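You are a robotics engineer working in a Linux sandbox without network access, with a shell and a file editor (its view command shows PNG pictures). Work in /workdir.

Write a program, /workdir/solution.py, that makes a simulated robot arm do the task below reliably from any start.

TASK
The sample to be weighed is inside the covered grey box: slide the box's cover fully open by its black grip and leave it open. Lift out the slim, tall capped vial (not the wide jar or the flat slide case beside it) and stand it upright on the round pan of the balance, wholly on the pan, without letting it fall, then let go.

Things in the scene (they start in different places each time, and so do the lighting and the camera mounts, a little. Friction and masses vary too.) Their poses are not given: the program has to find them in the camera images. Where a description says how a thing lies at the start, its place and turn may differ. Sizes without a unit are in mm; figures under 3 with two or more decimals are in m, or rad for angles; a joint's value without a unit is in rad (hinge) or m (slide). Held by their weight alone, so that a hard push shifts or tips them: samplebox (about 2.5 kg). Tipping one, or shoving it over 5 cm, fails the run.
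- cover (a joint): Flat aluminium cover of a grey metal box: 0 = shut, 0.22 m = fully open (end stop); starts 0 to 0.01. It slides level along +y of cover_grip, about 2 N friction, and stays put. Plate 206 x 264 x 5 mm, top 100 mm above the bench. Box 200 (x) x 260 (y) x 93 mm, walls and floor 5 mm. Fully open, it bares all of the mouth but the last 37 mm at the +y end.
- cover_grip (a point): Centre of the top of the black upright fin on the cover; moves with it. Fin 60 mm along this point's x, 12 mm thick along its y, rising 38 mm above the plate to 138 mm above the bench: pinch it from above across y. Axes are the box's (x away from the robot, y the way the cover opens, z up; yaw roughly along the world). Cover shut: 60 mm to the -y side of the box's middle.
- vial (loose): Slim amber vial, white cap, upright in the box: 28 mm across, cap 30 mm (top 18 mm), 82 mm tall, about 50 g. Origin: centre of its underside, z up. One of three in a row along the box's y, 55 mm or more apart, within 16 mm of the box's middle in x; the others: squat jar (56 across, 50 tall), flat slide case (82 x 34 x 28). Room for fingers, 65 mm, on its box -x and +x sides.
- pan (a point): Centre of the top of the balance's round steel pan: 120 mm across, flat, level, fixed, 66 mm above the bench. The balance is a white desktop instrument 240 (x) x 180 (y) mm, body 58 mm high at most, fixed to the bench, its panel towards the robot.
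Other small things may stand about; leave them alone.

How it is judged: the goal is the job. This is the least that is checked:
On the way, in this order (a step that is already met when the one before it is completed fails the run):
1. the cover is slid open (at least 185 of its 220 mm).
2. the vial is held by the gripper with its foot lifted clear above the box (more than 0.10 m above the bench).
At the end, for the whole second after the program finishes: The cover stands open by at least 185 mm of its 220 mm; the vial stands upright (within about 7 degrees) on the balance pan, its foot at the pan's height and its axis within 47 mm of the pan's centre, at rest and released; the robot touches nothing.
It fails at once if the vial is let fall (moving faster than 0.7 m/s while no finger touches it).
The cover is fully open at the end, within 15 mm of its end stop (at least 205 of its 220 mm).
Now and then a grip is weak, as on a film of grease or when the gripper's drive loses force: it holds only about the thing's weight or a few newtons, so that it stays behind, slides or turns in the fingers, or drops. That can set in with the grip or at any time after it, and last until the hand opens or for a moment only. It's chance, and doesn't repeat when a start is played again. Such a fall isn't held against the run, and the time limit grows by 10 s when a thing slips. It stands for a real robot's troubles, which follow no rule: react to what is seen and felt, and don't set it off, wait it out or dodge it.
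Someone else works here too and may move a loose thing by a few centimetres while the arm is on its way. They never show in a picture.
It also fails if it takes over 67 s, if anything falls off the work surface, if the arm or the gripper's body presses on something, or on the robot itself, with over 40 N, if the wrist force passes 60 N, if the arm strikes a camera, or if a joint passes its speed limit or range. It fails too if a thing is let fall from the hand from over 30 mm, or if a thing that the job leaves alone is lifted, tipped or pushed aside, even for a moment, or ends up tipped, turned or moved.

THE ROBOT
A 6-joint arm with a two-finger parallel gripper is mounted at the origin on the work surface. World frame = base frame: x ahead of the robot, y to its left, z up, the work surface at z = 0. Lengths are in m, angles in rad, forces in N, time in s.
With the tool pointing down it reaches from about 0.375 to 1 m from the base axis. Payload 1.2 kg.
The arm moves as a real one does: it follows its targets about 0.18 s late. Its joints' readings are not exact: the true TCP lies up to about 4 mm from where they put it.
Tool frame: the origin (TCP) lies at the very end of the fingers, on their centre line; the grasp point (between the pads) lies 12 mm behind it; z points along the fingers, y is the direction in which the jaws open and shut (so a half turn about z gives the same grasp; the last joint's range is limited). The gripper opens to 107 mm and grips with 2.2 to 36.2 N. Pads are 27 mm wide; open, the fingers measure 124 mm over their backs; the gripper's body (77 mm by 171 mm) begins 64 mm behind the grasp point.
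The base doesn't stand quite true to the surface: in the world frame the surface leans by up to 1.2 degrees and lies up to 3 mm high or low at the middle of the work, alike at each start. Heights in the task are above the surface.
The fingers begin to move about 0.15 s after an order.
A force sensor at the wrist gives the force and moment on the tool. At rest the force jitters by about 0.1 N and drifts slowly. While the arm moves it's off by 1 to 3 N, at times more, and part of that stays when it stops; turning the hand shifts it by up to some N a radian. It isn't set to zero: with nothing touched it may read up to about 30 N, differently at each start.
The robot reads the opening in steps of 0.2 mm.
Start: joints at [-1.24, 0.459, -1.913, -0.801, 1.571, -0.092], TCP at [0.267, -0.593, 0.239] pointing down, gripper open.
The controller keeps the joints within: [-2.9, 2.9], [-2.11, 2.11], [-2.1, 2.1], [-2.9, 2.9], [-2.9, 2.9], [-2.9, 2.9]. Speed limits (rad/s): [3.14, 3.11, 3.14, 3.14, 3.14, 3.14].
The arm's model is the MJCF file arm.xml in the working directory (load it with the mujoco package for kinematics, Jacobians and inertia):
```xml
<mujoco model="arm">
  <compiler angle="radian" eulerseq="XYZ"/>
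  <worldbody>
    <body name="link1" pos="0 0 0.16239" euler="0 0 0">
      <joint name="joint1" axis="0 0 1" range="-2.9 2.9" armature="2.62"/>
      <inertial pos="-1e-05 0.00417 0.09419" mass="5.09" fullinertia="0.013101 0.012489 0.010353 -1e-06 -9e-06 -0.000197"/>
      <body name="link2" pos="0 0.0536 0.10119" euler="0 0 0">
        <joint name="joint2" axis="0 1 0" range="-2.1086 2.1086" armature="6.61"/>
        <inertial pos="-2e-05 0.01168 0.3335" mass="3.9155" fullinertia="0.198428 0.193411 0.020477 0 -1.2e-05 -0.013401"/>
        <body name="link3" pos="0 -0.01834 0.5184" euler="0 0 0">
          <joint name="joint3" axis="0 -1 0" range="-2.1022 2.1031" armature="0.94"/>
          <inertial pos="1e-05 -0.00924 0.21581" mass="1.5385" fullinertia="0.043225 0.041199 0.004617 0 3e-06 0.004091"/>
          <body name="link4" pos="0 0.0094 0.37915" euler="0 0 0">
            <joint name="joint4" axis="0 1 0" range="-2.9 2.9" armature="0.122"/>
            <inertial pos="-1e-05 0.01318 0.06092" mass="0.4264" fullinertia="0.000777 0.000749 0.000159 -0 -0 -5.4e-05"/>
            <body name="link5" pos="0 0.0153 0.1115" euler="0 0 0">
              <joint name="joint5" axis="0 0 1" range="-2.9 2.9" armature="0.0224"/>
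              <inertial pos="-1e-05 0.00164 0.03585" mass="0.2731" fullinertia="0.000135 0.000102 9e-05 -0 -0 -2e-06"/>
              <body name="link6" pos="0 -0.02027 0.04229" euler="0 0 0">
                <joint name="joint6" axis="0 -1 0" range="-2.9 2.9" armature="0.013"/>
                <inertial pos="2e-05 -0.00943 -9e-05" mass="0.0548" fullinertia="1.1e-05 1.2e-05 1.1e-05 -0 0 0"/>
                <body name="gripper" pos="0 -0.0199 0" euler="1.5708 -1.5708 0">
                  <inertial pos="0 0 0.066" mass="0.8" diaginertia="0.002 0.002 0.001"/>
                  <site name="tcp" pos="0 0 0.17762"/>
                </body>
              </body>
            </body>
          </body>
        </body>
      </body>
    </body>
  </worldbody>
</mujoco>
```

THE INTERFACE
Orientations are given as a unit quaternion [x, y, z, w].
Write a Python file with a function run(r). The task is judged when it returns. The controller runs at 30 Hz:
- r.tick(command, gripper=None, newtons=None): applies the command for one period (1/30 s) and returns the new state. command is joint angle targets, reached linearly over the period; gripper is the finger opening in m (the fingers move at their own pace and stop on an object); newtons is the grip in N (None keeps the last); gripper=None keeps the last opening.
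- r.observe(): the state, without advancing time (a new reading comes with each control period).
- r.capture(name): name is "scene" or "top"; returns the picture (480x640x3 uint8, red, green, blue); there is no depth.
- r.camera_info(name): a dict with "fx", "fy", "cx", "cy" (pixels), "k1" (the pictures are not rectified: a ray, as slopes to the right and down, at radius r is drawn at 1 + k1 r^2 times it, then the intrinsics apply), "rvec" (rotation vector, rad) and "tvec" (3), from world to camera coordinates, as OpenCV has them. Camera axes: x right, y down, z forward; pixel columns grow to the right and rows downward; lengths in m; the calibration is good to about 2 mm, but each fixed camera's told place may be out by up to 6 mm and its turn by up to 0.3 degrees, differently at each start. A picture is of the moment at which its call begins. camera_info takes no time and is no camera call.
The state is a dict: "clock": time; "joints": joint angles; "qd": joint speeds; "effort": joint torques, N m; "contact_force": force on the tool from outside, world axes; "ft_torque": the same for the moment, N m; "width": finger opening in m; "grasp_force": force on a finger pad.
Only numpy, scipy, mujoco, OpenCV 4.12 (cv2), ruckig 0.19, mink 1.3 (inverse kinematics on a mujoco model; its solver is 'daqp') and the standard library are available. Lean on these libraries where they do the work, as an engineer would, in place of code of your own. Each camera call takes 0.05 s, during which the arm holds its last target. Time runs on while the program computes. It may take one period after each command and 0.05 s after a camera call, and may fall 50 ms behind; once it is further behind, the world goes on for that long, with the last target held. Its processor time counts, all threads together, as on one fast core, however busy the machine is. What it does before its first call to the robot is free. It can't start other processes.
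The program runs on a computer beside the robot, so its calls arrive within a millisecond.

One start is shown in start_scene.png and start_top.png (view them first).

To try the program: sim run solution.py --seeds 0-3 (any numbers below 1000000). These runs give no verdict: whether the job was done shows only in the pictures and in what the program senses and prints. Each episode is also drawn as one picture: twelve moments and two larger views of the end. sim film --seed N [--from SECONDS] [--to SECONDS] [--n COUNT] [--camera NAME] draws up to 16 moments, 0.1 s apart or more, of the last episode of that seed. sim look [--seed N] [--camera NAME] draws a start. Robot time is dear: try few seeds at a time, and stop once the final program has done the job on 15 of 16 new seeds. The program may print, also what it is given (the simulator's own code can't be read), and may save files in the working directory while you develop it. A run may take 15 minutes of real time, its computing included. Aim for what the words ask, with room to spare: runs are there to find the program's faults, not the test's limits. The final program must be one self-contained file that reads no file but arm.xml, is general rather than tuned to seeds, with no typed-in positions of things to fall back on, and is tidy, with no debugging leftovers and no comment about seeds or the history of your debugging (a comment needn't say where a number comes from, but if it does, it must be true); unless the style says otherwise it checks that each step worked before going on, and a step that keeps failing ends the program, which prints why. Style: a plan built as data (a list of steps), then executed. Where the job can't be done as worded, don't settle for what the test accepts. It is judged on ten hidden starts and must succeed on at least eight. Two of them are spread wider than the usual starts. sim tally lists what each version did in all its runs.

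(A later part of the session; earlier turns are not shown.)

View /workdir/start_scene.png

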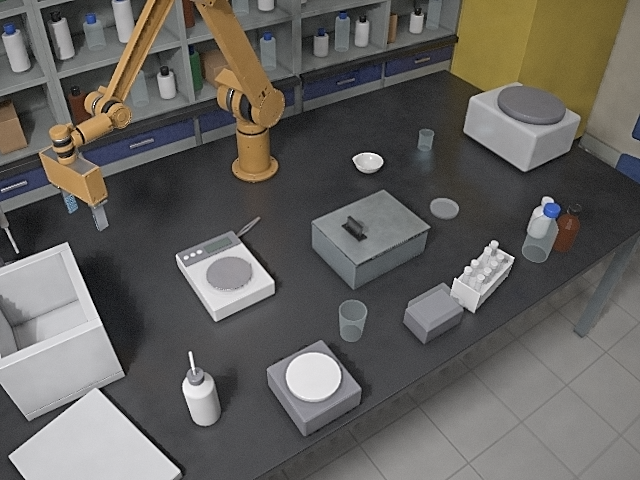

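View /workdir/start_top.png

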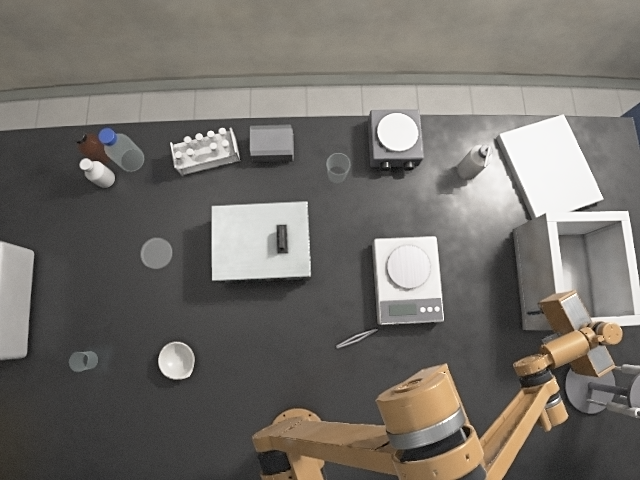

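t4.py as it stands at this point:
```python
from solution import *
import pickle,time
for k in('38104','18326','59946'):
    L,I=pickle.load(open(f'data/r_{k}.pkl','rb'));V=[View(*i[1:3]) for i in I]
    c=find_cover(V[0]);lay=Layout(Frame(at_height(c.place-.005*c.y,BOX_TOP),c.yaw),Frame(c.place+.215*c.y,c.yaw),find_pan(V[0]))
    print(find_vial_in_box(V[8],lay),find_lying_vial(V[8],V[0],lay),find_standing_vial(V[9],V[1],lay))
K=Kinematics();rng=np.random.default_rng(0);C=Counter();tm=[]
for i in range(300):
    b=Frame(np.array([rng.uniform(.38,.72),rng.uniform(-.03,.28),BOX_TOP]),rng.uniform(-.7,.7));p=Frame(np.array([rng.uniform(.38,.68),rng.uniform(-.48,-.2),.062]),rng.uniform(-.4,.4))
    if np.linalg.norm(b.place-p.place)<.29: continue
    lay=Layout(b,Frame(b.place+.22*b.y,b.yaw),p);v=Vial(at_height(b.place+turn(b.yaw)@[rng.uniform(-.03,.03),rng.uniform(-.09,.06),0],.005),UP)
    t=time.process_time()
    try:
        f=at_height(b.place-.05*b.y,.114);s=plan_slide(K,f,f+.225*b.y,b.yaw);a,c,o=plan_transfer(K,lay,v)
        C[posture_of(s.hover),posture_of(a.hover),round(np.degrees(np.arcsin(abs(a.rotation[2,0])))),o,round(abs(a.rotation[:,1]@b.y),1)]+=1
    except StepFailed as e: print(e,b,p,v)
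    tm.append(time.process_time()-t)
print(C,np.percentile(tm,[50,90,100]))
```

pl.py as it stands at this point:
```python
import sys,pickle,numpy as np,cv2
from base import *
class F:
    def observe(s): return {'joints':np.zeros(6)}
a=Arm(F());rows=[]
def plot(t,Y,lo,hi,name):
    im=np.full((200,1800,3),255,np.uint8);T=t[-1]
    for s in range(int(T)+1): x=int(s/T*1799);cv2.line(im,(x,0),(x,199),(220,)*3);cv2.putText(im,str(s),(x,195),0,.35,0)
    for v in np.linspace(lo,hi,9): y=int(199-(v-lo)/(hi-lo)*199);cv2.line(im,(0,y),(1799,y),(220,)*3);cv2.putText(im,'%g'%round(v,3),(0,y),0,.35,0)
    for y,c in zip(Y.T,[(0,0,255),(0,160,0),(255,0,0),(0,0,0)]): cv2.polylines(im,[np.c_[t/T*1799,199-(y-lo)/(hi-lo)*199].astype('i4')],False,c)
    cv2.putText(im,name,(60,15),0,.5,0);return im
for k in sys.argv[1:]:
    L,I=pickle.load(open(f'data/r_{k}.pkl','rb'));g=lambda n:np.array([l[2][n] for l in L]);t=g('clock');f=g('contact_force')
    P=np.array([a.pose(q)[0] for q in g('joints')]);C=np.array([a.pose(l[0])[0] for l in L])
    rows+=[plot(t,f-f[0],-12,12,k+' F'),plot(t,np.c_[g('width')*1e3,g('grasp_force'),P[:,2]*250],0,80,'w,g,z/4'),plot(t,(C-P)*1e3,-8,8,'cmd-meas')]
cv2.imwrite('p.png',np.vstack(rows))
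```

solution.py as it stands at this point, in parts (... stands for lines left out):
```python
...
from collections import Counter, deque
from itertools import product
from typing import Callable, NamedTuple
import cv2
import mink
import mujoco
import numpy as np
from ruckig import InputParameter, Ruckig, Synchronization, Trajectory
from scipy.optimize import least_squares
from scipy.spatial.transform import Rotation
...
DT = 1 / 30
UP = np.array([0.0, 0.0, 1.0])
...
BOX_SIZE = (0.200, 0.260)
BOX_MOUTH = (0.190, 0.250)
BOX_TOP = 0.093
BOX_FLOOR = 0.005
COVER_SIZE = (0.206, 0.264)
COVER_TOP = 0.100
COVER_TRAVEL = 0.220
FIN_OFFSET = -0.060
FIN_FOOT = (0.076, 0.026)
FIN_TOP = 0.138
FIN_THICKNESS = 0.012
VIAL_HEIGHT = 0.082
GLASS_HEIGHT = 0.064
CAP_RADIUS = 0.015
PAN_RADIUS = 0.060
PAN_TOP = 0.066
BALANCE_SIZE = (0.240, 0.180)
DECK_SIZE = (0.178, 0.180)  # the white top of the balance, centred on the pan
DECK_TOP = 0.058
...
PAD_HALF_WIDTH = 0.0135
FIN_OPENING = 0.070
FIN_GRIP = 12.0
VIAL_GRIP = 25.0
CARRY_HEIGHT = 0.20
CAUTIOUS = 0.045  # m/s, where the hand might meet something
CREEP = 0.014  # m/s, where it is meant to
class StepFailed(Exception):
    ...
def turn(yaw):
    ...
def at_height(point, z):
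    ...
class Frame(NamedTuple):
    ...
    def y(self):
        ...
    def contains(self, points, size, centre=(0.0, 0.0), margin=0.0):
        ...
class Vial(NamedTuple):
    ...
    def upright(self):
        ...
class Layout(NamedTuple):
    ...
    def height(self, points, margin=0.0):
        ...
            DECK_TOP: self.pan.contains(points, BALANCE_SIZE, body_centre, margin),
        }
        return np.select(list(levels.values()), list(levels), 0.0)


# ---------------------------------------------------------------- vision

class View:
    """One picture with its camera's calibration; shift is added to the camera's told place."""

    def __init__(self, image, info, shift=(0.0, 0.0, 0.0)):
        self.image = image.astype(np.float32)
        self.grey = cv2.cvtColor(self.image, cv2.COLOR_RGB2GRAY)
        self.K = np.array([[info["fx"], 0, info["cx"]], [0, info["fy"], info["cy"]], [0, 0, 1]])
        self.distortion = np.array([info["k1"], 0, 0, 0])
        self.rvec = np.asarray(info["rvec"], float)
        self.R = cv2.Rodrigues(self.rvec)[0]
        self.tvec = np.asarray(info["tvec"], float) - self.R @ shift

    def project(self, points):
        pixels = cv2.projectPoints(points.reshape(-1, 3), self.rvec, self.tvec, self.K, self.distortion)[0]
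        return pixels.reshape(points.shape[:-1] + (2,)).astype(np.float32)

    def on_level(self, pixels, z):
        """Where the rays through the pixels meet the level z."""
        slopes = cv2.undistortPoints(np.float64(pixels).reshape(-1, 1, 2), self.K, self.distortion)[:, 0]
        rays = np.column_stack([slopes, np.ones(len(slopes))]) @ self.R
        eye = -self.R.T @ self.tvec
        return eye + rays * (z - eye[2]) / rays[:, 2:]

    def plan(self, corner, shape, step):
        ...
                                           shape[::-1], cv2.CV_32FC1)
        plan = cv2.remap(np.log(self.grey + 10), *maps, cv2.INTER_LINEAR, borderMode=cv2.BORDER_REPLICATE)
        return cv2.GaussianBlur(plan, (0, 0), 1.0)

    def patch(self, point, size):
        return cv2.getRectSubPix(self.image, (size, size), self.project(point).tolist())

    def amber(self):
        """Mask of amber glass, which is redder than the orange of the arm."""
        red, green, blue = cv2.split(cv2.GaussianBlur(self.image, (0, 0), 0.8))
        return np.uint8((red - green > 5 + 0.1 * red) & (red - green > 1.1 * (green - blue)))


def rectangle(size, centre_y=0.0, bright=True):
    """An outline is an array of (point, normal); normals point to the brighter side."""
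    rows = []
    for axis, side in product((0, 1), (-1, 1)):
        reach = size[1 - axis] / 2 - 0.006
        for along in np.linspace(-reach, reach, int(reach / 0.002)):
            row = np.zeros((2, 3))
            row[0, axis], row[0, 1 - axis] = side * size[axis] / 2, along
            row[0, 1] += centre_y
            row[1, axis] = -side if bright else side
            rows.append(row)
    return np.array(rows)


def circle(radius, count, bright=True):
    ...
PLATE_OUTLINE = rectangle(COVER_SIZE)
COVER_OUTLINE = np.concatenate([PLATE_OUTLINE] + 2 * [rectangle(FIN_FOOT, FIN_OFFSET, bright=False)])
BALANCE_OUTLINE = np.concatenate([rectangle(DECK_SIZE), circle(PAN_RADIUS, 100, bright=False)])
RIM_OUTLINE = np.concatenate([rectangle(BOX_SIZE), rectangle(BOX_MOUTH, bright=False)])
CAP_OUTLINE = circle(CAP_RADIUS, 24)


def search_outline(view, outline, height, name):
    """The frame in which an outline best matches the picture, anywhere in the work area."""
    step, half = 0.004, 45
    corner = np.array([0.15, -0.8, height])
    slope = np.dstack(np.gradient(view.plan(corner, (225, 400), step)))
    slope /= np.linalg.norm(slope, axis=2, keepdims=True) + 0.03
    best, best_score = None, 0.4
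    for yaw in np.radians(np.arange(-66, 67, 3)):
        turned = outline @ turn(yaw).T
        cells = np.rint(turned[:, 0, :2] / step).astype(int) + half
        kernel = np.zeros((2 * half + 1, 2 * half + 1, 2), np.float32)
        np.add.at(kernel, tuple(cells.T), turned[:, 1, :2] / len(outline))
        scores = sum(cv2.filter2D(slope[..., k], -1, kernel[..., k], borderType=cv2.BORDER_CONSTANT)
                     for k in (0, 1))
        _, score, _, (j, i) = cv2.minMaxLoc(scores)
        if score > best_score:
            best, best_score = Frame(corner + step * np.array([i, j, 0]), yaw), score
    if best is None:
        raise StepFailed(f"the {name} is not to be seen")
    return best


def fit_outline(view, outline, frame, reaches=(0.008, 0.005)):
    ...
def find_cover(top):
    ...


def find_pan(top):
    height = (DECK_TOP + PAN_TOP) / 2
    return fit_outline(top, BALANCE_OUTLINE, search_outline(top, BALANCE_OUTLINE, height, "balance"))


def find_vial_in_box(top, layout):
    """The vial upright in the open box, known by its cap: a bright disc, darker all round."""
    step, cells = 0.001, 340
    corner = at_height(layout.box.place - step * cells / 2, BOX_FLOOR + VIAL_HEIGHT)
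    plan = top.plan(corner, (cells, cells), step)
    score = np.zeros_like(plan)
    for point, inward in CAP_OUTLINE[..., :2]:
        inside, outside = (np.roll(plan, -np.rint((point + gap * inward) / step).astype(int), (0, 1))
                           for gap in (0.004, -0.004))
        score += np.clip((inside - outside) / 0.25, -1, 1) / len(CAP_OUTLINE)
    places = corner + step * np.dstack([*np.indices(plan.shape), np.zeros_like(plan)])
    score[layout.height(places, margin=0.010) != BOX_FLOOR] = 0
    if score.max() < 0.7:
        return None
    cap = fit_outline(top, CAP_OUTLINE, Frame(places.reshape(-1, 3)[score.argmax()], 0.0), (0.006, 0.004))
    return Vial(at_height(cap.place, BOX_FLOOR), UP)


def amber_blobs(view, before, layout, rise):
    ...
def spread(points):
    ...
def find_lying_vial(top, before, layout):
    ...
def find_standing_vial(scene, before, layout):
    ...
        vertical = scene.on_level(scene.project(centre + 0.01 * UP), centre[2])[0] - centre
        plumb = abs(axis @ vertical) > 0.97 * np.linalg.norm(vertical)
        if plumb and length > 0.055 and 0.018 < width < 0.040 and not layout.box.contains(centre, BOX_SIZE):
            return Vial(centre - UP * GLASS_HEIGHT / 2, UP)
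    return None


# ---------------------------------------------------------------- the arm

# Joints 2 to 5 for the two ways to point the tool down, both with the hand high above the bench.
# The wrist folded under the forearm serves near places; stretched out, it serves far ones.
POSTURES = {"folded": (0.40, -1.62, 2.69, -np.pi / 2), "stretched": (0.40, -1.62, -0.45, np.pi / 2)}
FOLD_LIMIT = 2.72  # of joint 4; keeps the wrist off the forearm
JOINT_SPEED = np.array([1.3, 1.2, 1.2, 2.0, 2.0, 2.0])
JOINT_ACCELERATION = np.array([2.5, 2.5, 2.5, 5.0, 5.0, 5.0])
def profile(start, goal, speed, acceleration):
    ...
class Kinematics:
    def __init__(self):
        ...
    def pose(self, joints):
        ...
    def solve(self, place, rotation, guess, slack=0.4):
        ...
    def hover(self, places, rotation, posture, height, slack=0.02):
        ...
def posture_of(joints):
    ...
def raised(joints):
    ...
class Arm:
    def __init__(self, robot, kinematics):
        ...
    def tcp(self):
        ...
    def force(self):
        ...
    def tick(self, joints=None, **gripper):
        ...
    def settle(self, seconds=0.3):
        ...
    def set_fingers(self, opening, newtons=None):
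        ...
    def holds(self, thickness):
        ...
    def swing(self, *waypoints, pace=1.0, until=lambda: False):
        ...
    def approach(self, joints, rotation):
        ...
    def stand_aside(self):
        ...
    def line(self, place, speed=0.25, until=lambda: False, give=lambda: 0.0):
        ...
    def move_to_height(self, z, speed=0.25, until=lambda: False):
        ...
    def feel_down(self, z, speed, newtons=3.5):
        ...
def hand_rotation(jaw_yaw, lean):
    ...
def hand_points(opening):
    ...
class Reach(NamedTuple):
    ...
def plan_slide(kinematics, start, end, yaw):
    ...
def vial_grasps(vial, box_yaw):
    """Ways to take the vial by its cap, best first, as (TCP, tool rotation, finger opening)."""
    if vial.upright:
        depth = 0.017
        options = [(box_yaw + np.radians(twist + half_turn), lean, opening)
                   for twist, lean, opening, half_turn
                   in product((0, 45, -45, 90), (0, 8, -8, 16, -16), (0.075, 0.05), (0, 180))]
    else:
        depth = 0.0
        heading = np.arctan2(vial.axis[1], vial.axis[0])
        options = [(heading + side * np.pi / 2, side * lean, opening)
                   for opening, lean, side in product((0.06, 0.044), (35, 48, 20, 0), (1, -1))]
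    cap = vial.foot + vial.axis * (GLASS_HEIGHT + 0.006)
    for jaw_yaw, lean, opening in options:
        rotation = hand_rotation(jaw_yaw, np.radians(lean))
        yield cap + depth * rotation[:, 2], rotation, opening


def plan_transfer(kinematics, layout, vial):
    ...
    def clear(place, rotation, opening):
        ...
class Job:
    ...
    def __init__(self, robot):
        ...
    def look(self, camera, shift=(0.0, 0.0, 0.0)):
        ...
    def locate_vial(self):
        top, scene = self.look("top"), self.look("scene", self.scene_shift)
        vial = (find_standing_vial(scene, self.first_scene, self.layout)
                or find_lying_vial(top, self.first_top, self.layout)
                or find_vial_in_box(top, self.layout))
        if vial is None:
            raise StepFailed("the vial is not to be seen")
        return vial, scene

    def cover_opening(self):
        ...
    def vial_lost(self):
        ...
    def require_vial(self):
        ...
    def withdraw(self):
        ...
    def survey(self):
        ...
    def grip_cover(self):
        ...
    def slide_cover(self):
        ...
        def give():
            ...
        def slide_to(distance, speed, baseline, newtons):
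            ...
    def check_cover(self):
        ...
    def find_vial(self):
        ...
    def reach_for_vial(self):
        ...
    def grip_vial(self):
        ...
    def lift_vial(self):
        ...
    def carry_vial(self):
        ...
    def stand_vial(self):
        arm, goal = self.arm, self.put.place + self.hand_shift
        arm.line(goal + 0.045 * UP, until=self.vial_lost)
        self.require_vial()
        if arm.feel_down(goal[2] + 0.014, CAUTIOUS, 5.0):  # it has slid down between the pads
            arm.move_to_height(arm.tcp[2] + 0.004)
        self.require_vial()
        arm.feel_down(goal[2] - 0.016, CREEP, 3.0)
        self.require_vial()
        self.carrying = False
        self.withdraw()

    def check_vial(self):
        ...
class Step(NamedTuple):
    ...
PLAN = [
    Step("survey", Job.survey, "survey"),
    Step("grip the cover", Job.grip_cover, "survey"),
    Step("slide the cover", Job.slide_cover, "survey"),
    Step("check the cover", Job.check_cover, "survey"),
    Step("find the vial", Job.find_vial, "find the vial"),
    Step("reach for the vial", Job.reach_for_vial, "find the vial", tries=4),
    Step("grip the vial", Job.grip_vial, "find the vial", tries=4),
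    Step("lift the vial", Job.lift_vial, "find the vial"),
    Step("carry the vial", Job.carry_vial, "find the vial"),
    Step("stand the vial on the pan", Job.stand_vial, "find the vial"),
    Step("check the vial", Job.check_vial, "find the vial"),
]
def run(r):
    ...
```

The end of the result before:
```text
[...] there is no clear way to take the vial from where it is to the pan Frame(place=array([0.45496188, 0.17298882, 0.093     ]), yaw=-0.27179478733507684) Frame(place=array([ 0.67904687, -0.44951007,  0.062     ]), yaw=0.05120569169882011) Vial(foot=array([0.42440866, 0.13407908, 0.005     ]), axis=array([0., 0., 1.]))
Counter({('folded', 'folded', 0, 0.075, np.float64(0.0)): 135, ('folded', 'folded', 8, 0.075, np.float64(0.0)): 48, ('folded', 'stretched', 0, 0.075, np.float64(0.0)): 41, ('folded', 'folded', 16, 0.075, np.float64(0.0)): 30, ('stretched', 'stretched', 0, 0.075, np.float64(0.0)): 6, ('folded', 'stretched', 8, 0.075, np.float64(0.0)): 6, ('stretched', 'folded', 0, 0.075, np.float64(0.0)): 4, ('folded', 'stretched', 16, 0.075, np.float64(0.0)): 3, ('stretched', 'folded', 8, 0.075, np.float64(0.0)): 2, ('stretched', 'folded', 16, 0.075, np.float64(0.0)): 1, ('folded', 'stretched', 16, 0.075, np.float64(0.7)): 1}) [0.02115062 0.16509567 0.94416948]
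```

```bash
cd /workdir; sed -i 's/(0, 8, -8, 16, -16)/(0, 8, -8, 16, -16, 26, -26)/' solution.py; python t4.py | tail -3 | cut -c1-200; cat solution.py rec.py > dev.py; sim run dev.py --seeds 0-3
```

```text
Vial(foot=array([ 0.58780863, -0.01309398,  0.005     ]), axis=array([0., 0., 1.])) None None
Vial(foot=array([0.58179236, 0.10057986, 0.005     ]), axis=array([0., 0., 1.])) None None
Counter({('folded', 'folded', 0, 0.075, np.float64(0.0)): 135, ('folded', 'folded', 8, 0.075, np.float64(0.0)): 48, ('folded', 'stretched', 0, 0.075, np.float64(0.0)): 41, ('folded', 'folded', 16, 0.0
seed 0: ran (55.93 s, 0.92 s of it while the program computed)
  peaks (forces smoothed over 0.04 s; joint_speed as a share of its limit): {'wrist_N': 12.13, 'joint_speed': 0.64}
  printed:
    The cover is open by 222 mm.
     shift [-0.4  2.1  2.3] scene [10.  0.  0.] boxmoved [-1.  -4.6  0. ] 0.007
     vial [ 0.053 -0.395  0.015] [ 0.95  0.3  -0.  ] inbox [-0.511 -0.493] pan [ 0.46 -0.22  0.06] lean [35. 55.] folded 0.06
    Step 'grip the vial' failed at 24.2 s: the fingers did not close on the vial.
     vial [ 0.058 -0.395  0.015] [ 0.94  0.33 -0.  ] inbox [-0.506 -0.494] pan [ 0.46 -0.22  0.06] lean [35. 55.] folded 0.06
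    Step 'grip the vial' failed at 33.3 s: the fingers did not close on the vial.
     vial [ 0.058 -0.395  0.015] [ 0.94  0.33 -0.  ] inbox [-0.506 -0.494] pan [ 0.46 -0.22  0.06] lean [35. 55.] folded 0.06
    Step 'grip the vial' failed at 42.4 s: the fingers did not close on the vial.
     vial [ 0.058 -0.395  0.015] [ 0.95  0.32 -0.  ] inbox [-0.507 -0.494] pan [ 0.46 -0.22  0.06] lean [35. 55.] folded 0.06
    Step 'grip the vial' failed at 51.5 s: the fingers did not close on the vial.
    Giving up: 'grip the vial' has failed 4 times.
     log 61517 survey@0.0 grip_cover@0.0 [True 22.3] slide_cover@8.6 check_cover@17.2 find_vial@17.2 reach_for_vial@17.2 grip_vial@20.4 [True 30.1] find_vial@27.3 reach_for_vial@27.3 grip_vial@29.4 [True 30.0] find_vial@36.4 reach_for_vial@36.4 grip_vial@38.5 [True 29.9] find_vial@45.5 reach_for_vial@45.5 grip_vial@47.6 [True 30.0]
seed 1: stopped at 67.00 s: out of time (67.0 s, 1.18 s of it while the program computed)
  peaks (forces smoothed over 0.04 s; joint_speed as a share of its limit): {'wrist_N': 10.68, 'joint_speed': 0.64}
  printed:
    The cover is open by 221 mm.
     shift [ 4.1 -6.6  2.1] scene [-15.  17.   0.] boxmoved [-1.9  2.   0. ] 0.003
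     vial [0.494 0.191 0.005] [0. 0. 1.] inbox [-0.001 -0.08 ] pan [ 0.57 -0.38  0.06] lean [8. 8.] folded 0.075
    Step 'check the vial' failed at 34.6 s: the vial does not stand well within the pan.
     vial [0.463 0.244 0.005] [0. 0. 1.] inbox [ 0.    -0.019] pan [ 0.57 -0.38  0.06] lean [8. 8.] folded 0.075
    Step 'grip the vial' failed at 42.1 s: the fingers did not close on the vial.
     vial [0.464 0.241 0.005] [0. 0. 1.] inbox [ 0.    -0.022] pan [ 0.57 -0.38  0.06] lean [8. 8.] folded 0.075
    Step 'grip the vial' failed at 52.5 s: the fingers did not close on the vial.
     vial [0.463 0.241 0.005] [0. 0. 1.] inbox [-0.001 -0.022] pan [ 0.57 -0.38  0.06] lean [8. 8.] folded 0.075
    Step 'grip the vial' failed at 63.0 s: the fingers did not close on the vial.
seed 2: ran (48.33 s, 0.95 s of it while the program computed)
  peaks (forces smoothed over 0.04 s; joint_speed as a share of its limit): {'wrist_N': 10.32, 'joint_speed': 0.64}
  printed:
    The cover is open by 223 mm.
     shift [-1.7 -2.2  2.2] scene [1. 1. 0.] boxmoved [ 0.5 -4.3  0. ] -0.001
     vial [0.529 0.03  0.005] [0. 0. 1.] inbox [ 0.005 -0.011] pan [ 0.42 -0.27  0.06] lean [0. 0.] folded 0.075
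    Step 'check the vial' failed at 32.8 s: the vial does not stand well within the pan.
     vial [ 0.422 -0.274  0.066] [0. 0. 1.] inbox [ 0.105 -0.317] pan [ 0.42 -0.27  0.06] lean [0. 0.] folded 0.075
    The vial stands on the pan, 4 mm from its centre.
     log 18326 survey@0.0 grip_cover@0.0 [True 24.6] slide_cover@8.3 check_cover@16.5 find_vial@16.5 reach_for_vial@16.5 ncc0.99 grip_vial@21.1 lift_vial@23.9 carry_vial@25.1 stand_vial@26.7 [True 19.1] check_vial@32.8 find_vial@33.4 reach_for_vial@33.4 ncc1.00 grip_vial@35.8 lift_vial@38.6 carry_vial@39.5 stand_vial@40.6 [True 15.8] check_vial@46.9
seed 3: ran (34.46 s, 0.99 s of it while the program computed)
  peaks (forces smoothed over 0.04 s; joint_speed as a share of its limit): {'wrist_N': 9.08, 'joint_speed': 0.64}
  printed:
    The cover is open by 220 mm.
     shift [0.3 7.2 1.3] scene [-8.  3.  0.] boxmoved [-0.2  3.6  0. ] 0.003
     vial [0.58  0.06  0.005] [0. 0. 1.] inbox [-0.012 -0.014] pan [ 0.47 -0.26  0.06] lean [0. 0.] folded 0.075
    The vial stands on the pan, 4 mm from its centre.
     log 59946 survey@0.0 grip_cover@0.0 [True 21.3] slide_cover@8.8 check_cover@18.2 find_vial@18.2 reach_for_vial@18.2 ncc1.00 grip_vial@21.7 lift_vial@24.6 carry_vial@25.8 stand_vial@27.3 [True 24.2] check_vial@33.1
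seed 0 drawn, picture: /workdir/pics/film_15_0.png
seed 1 drawn, picture: /workdir/pics/film_15_1.png
seed 2 drawn, picture: /workdir/pics/film_15_2.png
seed 3 drawn, picture: /workdir/pics/film_15_3.png
4 run
```

```bash
cd /workdir; python pl.py 61517 18326 59946; cat > t5.py <<'E'
from solution import *
import pickle
out=[]
for k,idx in(('61517',[5,6]),('18326',[8,9])):
    L,I=pickle.load(open(f'data/r_{k}.pkl','rb'));V=[View(*i[1:3]) for i in I]
    for i in idx:
        im=I[i][1].copy();cs,_=cv2.findContours(cv2.dilate(V[i].amber(),None),0,1);cv2.drawContours(im,cs,-1,(0,255,0));out.append(cv2.resize(im,None,fx=1.5,fy=1.5))
cv2.imwrite('m.png',np.vstack([np.hstack(out[:2]),np.hstack(out[2:])])[...,::-1])
E
python t5.py
```

View /workdir/m.png

View /workdir/pics/film_15_1.png

View /workdir/p.png

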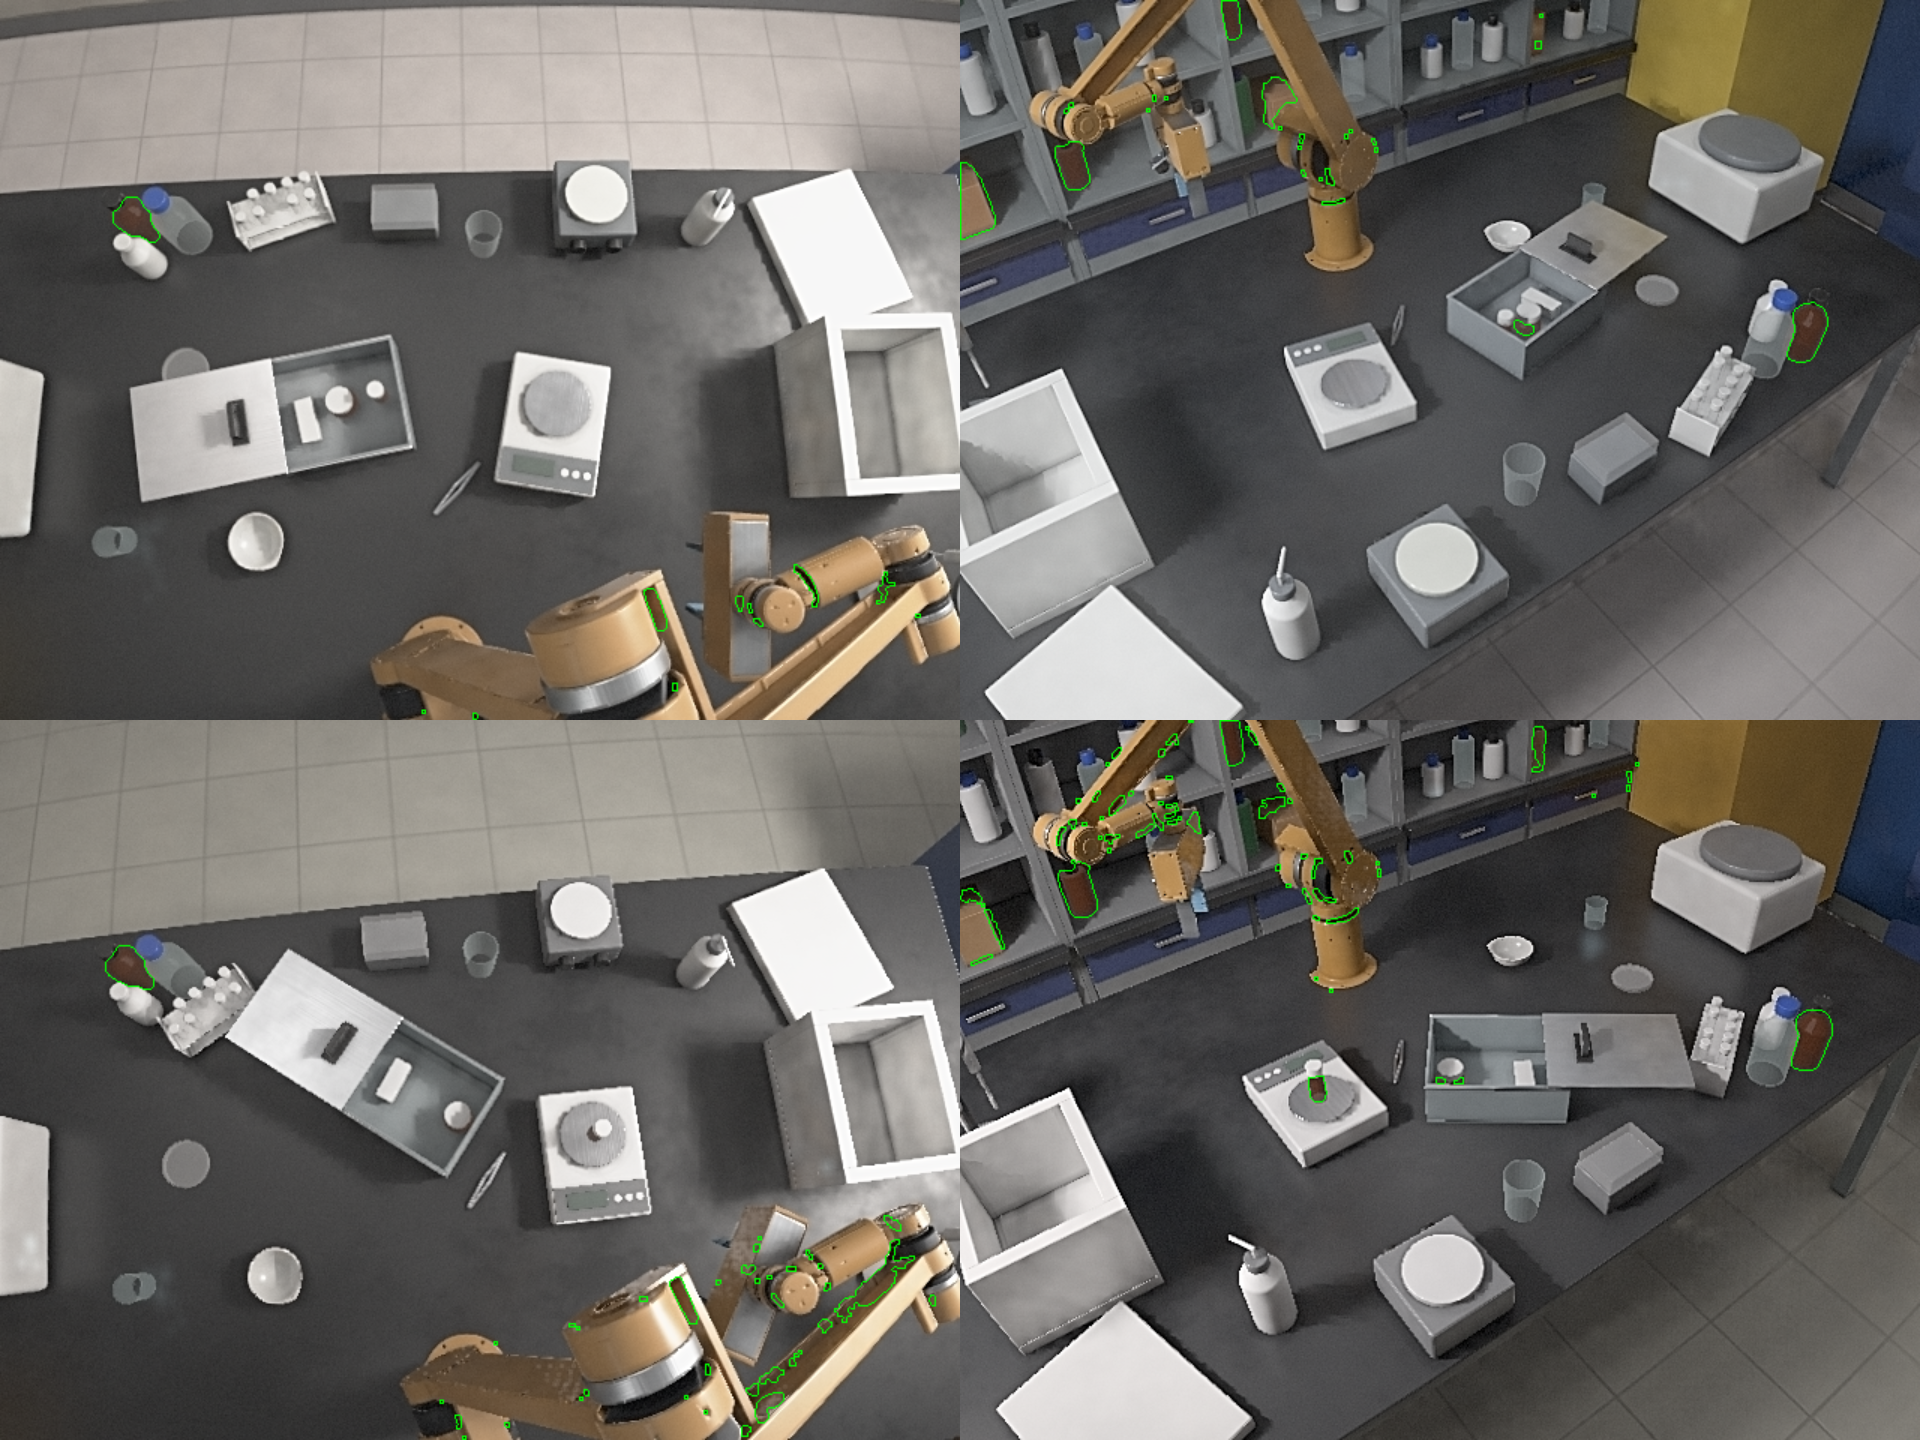

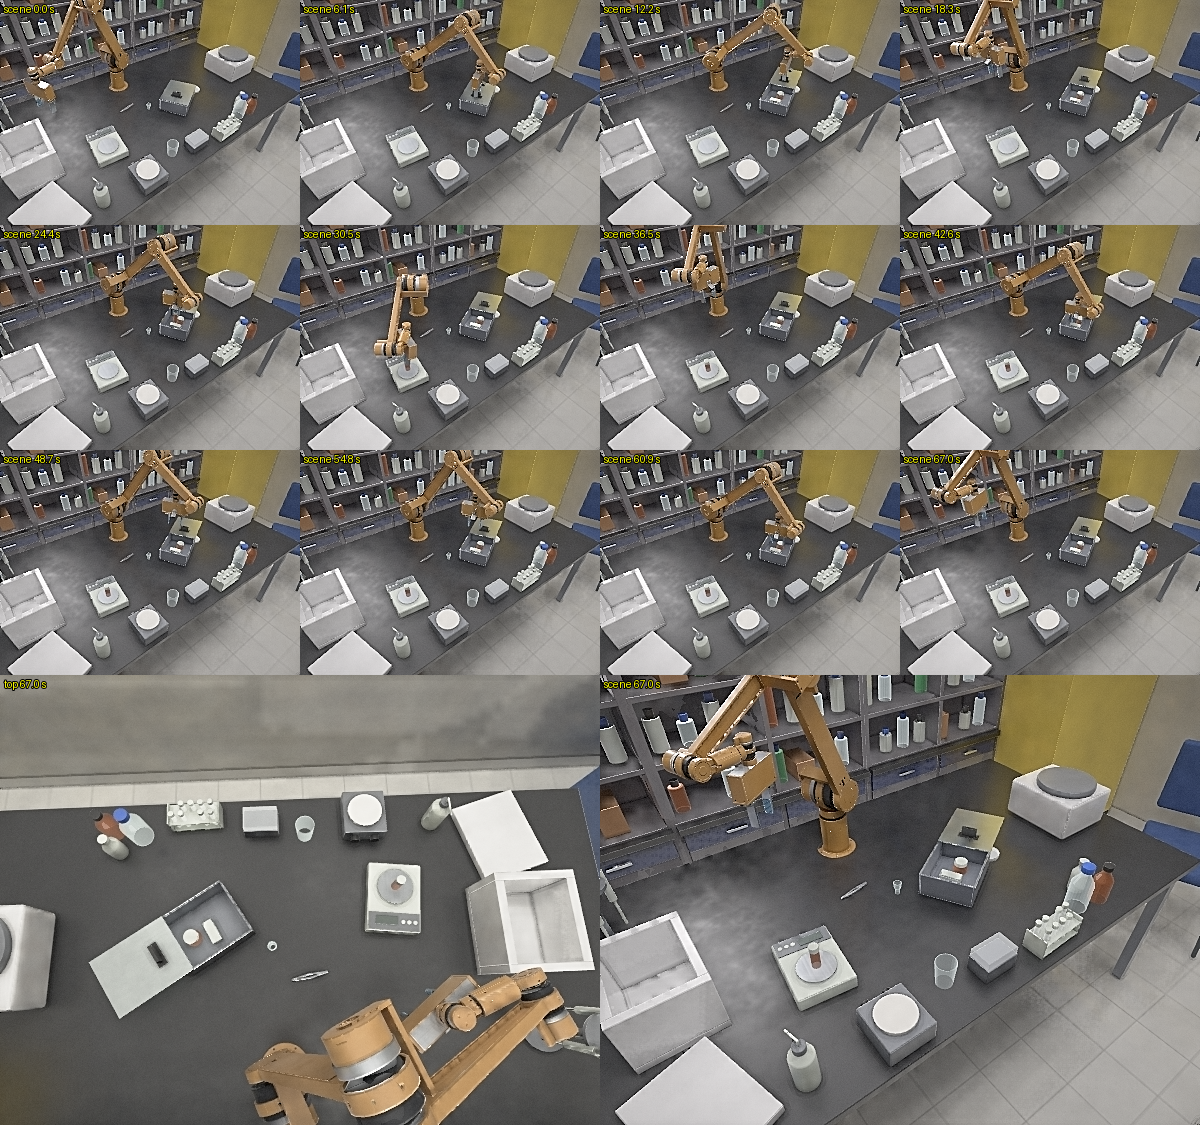

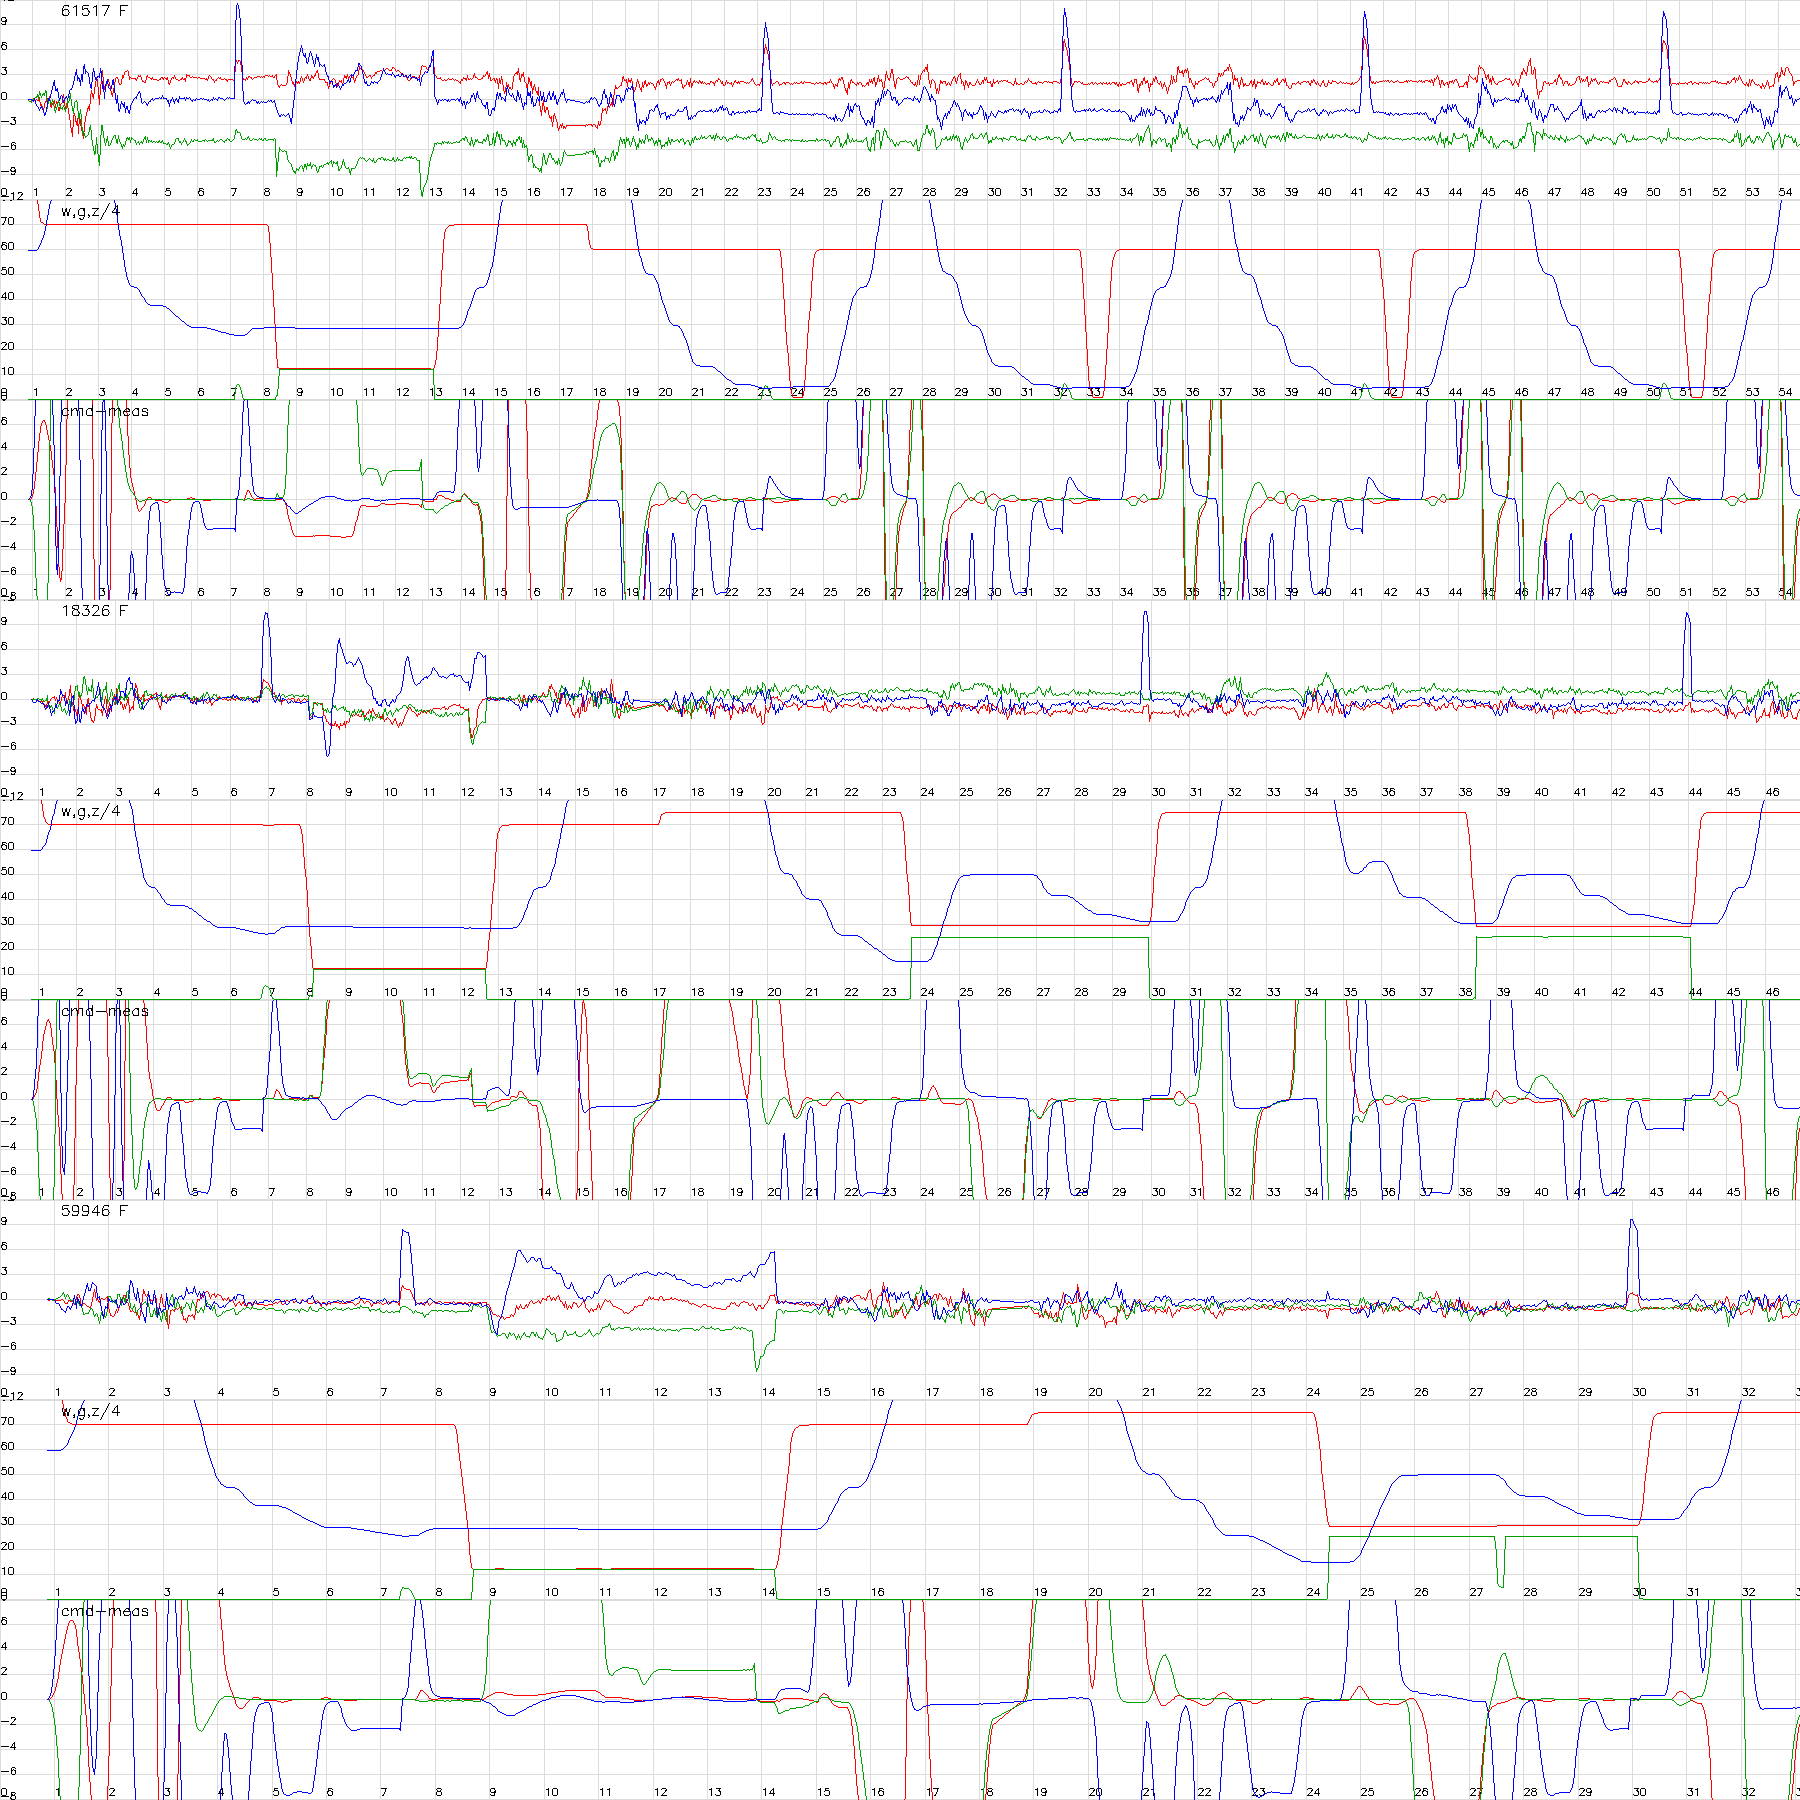

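```bash
cd /workdir; python - <<'E'
s=open('solution.py').read()
def rep(a,b):
    global s
    assert s.count(a)==1,a
    s=s.replace(a,b)
def between(a,b,new):
    global s
    s=s[:s.index(a)]+new+s[s.index(b):]
between('    def on_level','    def patch','''    def plan(self, picture, area, z):
        """One of this view's pictures, resampled onto the cells of area at the level z."""
        origin = self.R @ at_height(area.corner, z) + self.tvec
        H = np.column_stack([self.R[:, 1] * area.step, self.R[:, 0] * area.step, origin])
        maps = cv2.initUndistortRectifyMap(self.K, self.distortion, np.linalg.inv(H), np.eye(3),
                                           area.shape[::-1], cv2.CV_32FC1)
        plan = cv2.remap(picture, *maps, cv2.INTER_LINEAR, borderMode=cv2.BORDER_REPLICATE)
        return cv2.GaussianBlur(plan, (0, 0), 1.0)

''')
between('\n    def amber(self)','def rectangle','\n\n')
rep('''cv2.COLOR_RGB2GRAY)
''','''cv2.COLOR_RGB2GRAY)
        self.brightness = np.log(self.grey + 10)
        red, green, _ = cv2.split(self.image)
        self.amber = np.clip((red - green) / (0.2 * red + 4), 0, 1)
''')
rep('class View:','''class Area(NamedTuple):
    """A grid of square cells over the bench."""
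    corner: np.ndarray
    shape: tuple
    step: float

    def cells(self, z):
        x, y = np.indices(self.shape)
        return at_height(self.corner, z) + self.step * np.dstack([x, y, np.zeros(self.shape)])

    def mean(self, plan, offsets, weights=1.0):
        """For every cell, the weighted mean of plan at the given offsets from it."""
        steps = np.rint(np.atleast_2d(offsets)[:, :2] / self.step).astype(int)
        half = np.abs(steps).max()
        kernel = np.zeros((2 * half + 1, 2 * half + 1), np.float32)
        np.add.at(kernel, tuple(steps.T + half), weights / len(steps))
        return cv2.filter2D(plan, -1, kernel, borderType=cv2.BORDER_CONSTANT)


WORK_AREA = Area(np.array([0.15, -0.8]), (225, 400), 0.004)


class View:''')
between('def search_outline','        _, score, _, (j, i)','''def search_outline(view, outline, height, name):
    """The frame in which an outline best matches the picture, anywhere in the work area."""
    slope = np.dstack(np.gradient(view.plan(view.brightness, WORK_AREA, height)))
    slope /= np.linalg.norm(slope, axis=2, keepdims=True) + 0.03
    best, best_score = None, 0.4
    for yaw in np.radians(np.arange(-66, 67, 3)):
        points, normals = (outline @ turn(yaw).T).transpose(1, 0, 2)
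        scores = sum(WORK_AREA.mean(slope[..., k], points, normals[:, k]) for k in (0, 1))
''')
rep('Frame(corner + step * np.array([i, j, 0]), yaw), score','Frame(WORK_AREA.cells(height)[i, j], yaw), score')
between('def find_vial_in_box','# ---------------------------------------------------------------- the arm','''def around(point, reach, step):
    return Area(point[:2] - reach, (round(2 * reach / step),) * 2, step)


def best_cell(cells, scores):
    return cells.reshape(-1, 3)[scores.argmax()]


def brighter_inside(top, area, z, outline):
    """For every cell, how much of an outline placed there is brighter inside than out (at most 1)."""
    plan = top.plan(top.brightness, area, z)
    scores = np.zeros_like(plan)
    for point, inward in outline[..., :2]:
        inside, outside = (np.roll(plan, -np.rint((point + gap * inward) / area.step).astype(int), (0, 1))
                           for gap in (0.005, -0.005))
        scores += np.clip((inside - outside) / 0.3, -1, 1) / len(outline)
    return scores


def find_vial_in_box(top, layout):
    """The vial upright in the open box, known by its cap.

    The cap is a bright disc of the right size. Unlike the end of the slide case, it has dark floor
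    on both of its x sides.
    """
    area, z = around(layout.box.place, 0.18, 0.001), BOX_FLOOR + VIAL_HEIGHT
    across = CAP_OUTLINE[:, 1] @ turn(layout.box.yaw)[:, 0]
    arcs = CAP_OUTLINE, CAP_OUTLINE[across > 0.85], CAP_OUTLINE[across < -0.85]
    scores = np.min([brighter_inside(top, area, z, arc) for arc in arcs], axis=0)
    scores[layout.height(area.cells(z), margin=0.010) != BOX_FLOOR] = 0
    if scores.max() < 0.62:
        return None
    cap = fit_outline(top, CAP_OUTLINE, Frame(best_cell(area.cells(z), scores), 0.0), (0.006, 0.004))
    return Vial(at_height(cap.place, BOX_FLOOR), UP)


def resting_places(layout):
    """Each level on which the vial can come to rest, with the cells of WORK_AREA at that level."""
    cells = WORK_AREA.cells(0.0)
    in_front = (np.abs(np.arctan2(cells[..., 1], cells[..., 0])) < 0.95) & (np.linalg.norm(cells, axis=2) < 0.95)
    heights = layout.height(cells)
    for level in (PAN_TOP, DECK_TOP, BOX_FLOOR, COVER_TOP, 0.0):
        yield level, (heights == level) & (in_front | (level > 0))


def new_amber(view, before):
    return np.clip(view.amber - cv2.blur(before.amber, (3, 3)), 0, 1)


def find_lying_vial(top, before, layout):
    """The vial on its side: from above, an amber bar with the white cap at one end."""
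    amber = new_amber(top, before)
    bar = np.mgrid[-0.028:0.028:15j, -0.010:0.010:6j, 0:1].reshape(3, -1).T
    border = rectangle((0.076, 0.040))[:, 0]
    best, best_score = None, 0.5
    for level, allowed in resting_places(layout):
        z = level + CAP_RADIUS
        patches = cv2.GaussianBlur(top.plan(amber, WORK_AREA, z), (0, 0), 3) * allowed
        if patches.max() < 0.3:
            continue
        area = around(best_cell(WORK_AREA.cells(z), patches), 0.08, 0.002)
        plan = top.plan(amber, area, z)
        plan /= plan.max()
        for yaw in np.radians(np.arange(0, 180, 3)):
            scores = area.mean(plan, bar @ turn(yaw).T) - area.mean(plan, border @ turn(yaw).T)
            if scores.max() > best_score:
                best, best_score = (best_cell(area.cells(z), scores), turn(yaw)[:, 0]), scores.max()
    if best is None:
        return None
    centre, along = best
    axis = max((along, -along), key=lambda end: top.patch(centre + end * VIAL_HEIGHT / 2, 3).mean())
    return Vial(centre - axis * GLASS_HEIGHT / 2, axis)


def find_standing_vial(top, scene, before, layout):
    """The vial upright outside the box: an amber column from the side, with its cap seen from above."""
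    amber = new_amber(scene, before)
    for level, allowed in resting_places(layout):
        if level in (BOX_FLOOR, COVER_TOP):
            continue
        low, high = (scene.plan(amber, WORK_AREA, level + rise) for rise in (0.010, 0.042))
        columns = cv2.GaussianBlur(np.minimum(low, high), (0, 0), 1.0) * allowed
        caps = brighter_inside(top, WORK_AREA, level + VIAL_HEIGHT, CAP_OUTLINE)
        # The cap stands out against the dark bench, but need not against the balance.
        scores = (columns + caps) * (columns > 0.35) * ((caps > 0.6) | (level > 0))
        if scores.max() > 0:
            return Vial(best_cell(WORK_AREA.cells(level), scores), UP)
    return None


''')
rep('''(find_standing_vial(scene, self.first_scene, self.layout)
                or find_lying_vial(top, self.first_top, self.layout)
                or find_vial_in_box(top, self.layout))''','''(find_lying_vial(top, self.first_top, self.layout)
                or find_standing_vial(top, scene, self.first_scene, self.layout)
                or find_vial_in_box(top, self.layout))''')
rep('''        arm.feel_down(goal[2] - 0.016, CREEP, 3.0)
        self.require_vial()
''','''        touched = arm.feel_down(PAN_TOP - 0.01, CREEP, 3.0)
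        self.require_vial()
        if not touched:
            raise StepFailed("the pan was not felt under the vial")
''')
open('solution.py','w').write(s)
E
cat > t6.py <<'E'
import pickle,sys,glob,time
src=open('solution.py').read()
src=src.replace("    if scores.max() < 0.62:","    print('  cap %.2f'%scores.max(),end='')\n    if scores.max() < 0.62:")
src=src.replace("        if patches.max() < 0.3:","        print(' p%.2f'%patches.max(),end='')\n        if patches.max() < 0.3:")
src=src.replace("    centre, along = best","    print(' LY%.2f'%best_score,end='');centre, along = best")
src=src.replace("        if scores.max() > 0:","        print(' c%.2f/%.2f'%(columns.max(),caps.flat[scores.argmax()]),end='')\n        if scores.max() > 0:")
exec(src)
for f in (['data/r_%s.pkl'%k for k in sys.argv[1:]] or sorted(glob.glob('data/r_*'))):
    L,I=pickle.load(open(f,'rb'));V=[View(*i[1:3]) for i in I];print(f)
    idx=[i for i in range(4,len(I)-1) if I[i][0]=='top' and I[i+1][0]=='scene' and I[i][3]['joints'][0]<-1.1]
    if not idx: continue
    c0=find_cover(V[0]);pan=find_pan(V[0]);sh=pan.place-fit_outline(V[1],BALANCE_OUTLINE,pan,(.025,.01,.005)).place
    c=find_cover(V[idx[-1]]);lay=Layout(Frame(at_height(c.place-.22*c.y,BOX_TOP),c.yaw),c,pan)
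    for i in idx:
        t=time.process_time();R=[find_lying_vial(V[i],V[0],lay),find_standing_vial(V[i],View(*I[i+1][1:3],sh),V[1],lay),find_vial_in_box(V[i],lay)]
        print(' ',[v and (v.foot.round(3).tolist(),v.axis.round(2).tolist()[:2]) for v in R],round(time.process_time()-t,2))
E
python t6.py
```

```text
data/r_18326.pkl
 p0.01 p0.02 p0.18 p0.01 p0.06 c0.01/-0.15 c0.02/-0.11 c0.10/0.02  cap 1.00  [None, None, ([0.529, 0.03, 0.005], [0.0, 0.0])] 0.21
 p0.11 p0.02 p0.19 p0.01 p0.06 c0.82/0.87  cap 0.67  [None, ([0.422, -0.276, 0.066], [0.0, 0.0]), ([0.487, -0.022, 0.005], [0.0, 0.0])] 0.19
 p0.09 p0.02 p0.18 p0.01 p0.06 c0.83/0.86  cap 0.72  [None, ([0.422, -0.276, 0.066], [0.0, 0.0]), ([0.488, -0.022, 0.005], [0.0, 0.0])] 0.19
 p0.11 p0.02 p0.19 p0.01 p0.06 c0.82/0.80  cap 0.68  [None, ([0.418, -0.276, 0.066], [0.0, 0.0]), ([0.487, -0.023, 0.005], [0.0, 0.0])] 0.22
data/r_38104.pkl
data/r_59946.pkl
 p0.01 p0.02 p0.20 p0.02 p0.03 c0.01/0.01 c0.02/-0.02 c0.15/-0.05  cap 1.00  [None, None, ([0.58, 0.06, 0.005], [0.0, 0.0])] 0.21
 p0.07 p0.01 p0.16 p0.02 p0.03 c0.66/0.78  cap 0.55  [None, ([0.47, -0.26, 0.066], [0.0, 0.0]), None] 0.18
data/r_61517.pkl
 p0.01 p0.01 p0.16 p0.06 p0.06 c0.00/-0.16 c0.00/-0.15 c0.14/-0.08  cap 1.00  [None, None, ([0.488, 0.108, 0.005], [0.0, 0.0])] 0.21
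 p0.01 p0.01 p0.16 p0.06 p0.06 c0.00/-0.16 c0.01/-0.17 c0.13/-0.10  cap 1.00  [None, None, ([0.488, 0.108, 0.005], [0.0, 0.0])] 0.22
 p0.01 p0.02 p0.16 p0.06 p0.06 c0.01/-0.16 c0.01/-0.19 c0.15/-0.08  cap 1.00  [None, None, ([0.488, 0.108, 0.005], [0.0, 0.0])] 0.22
 p0.01 p0.02 p0.16 p0.06 p0.06 c0.01/-0.17 c0.00/-0.18 c0.13/-0.10  cap 1.00  [None, None, ([0.488, 0.108, 0.005], [0.0, 0.0])] 0.2
```

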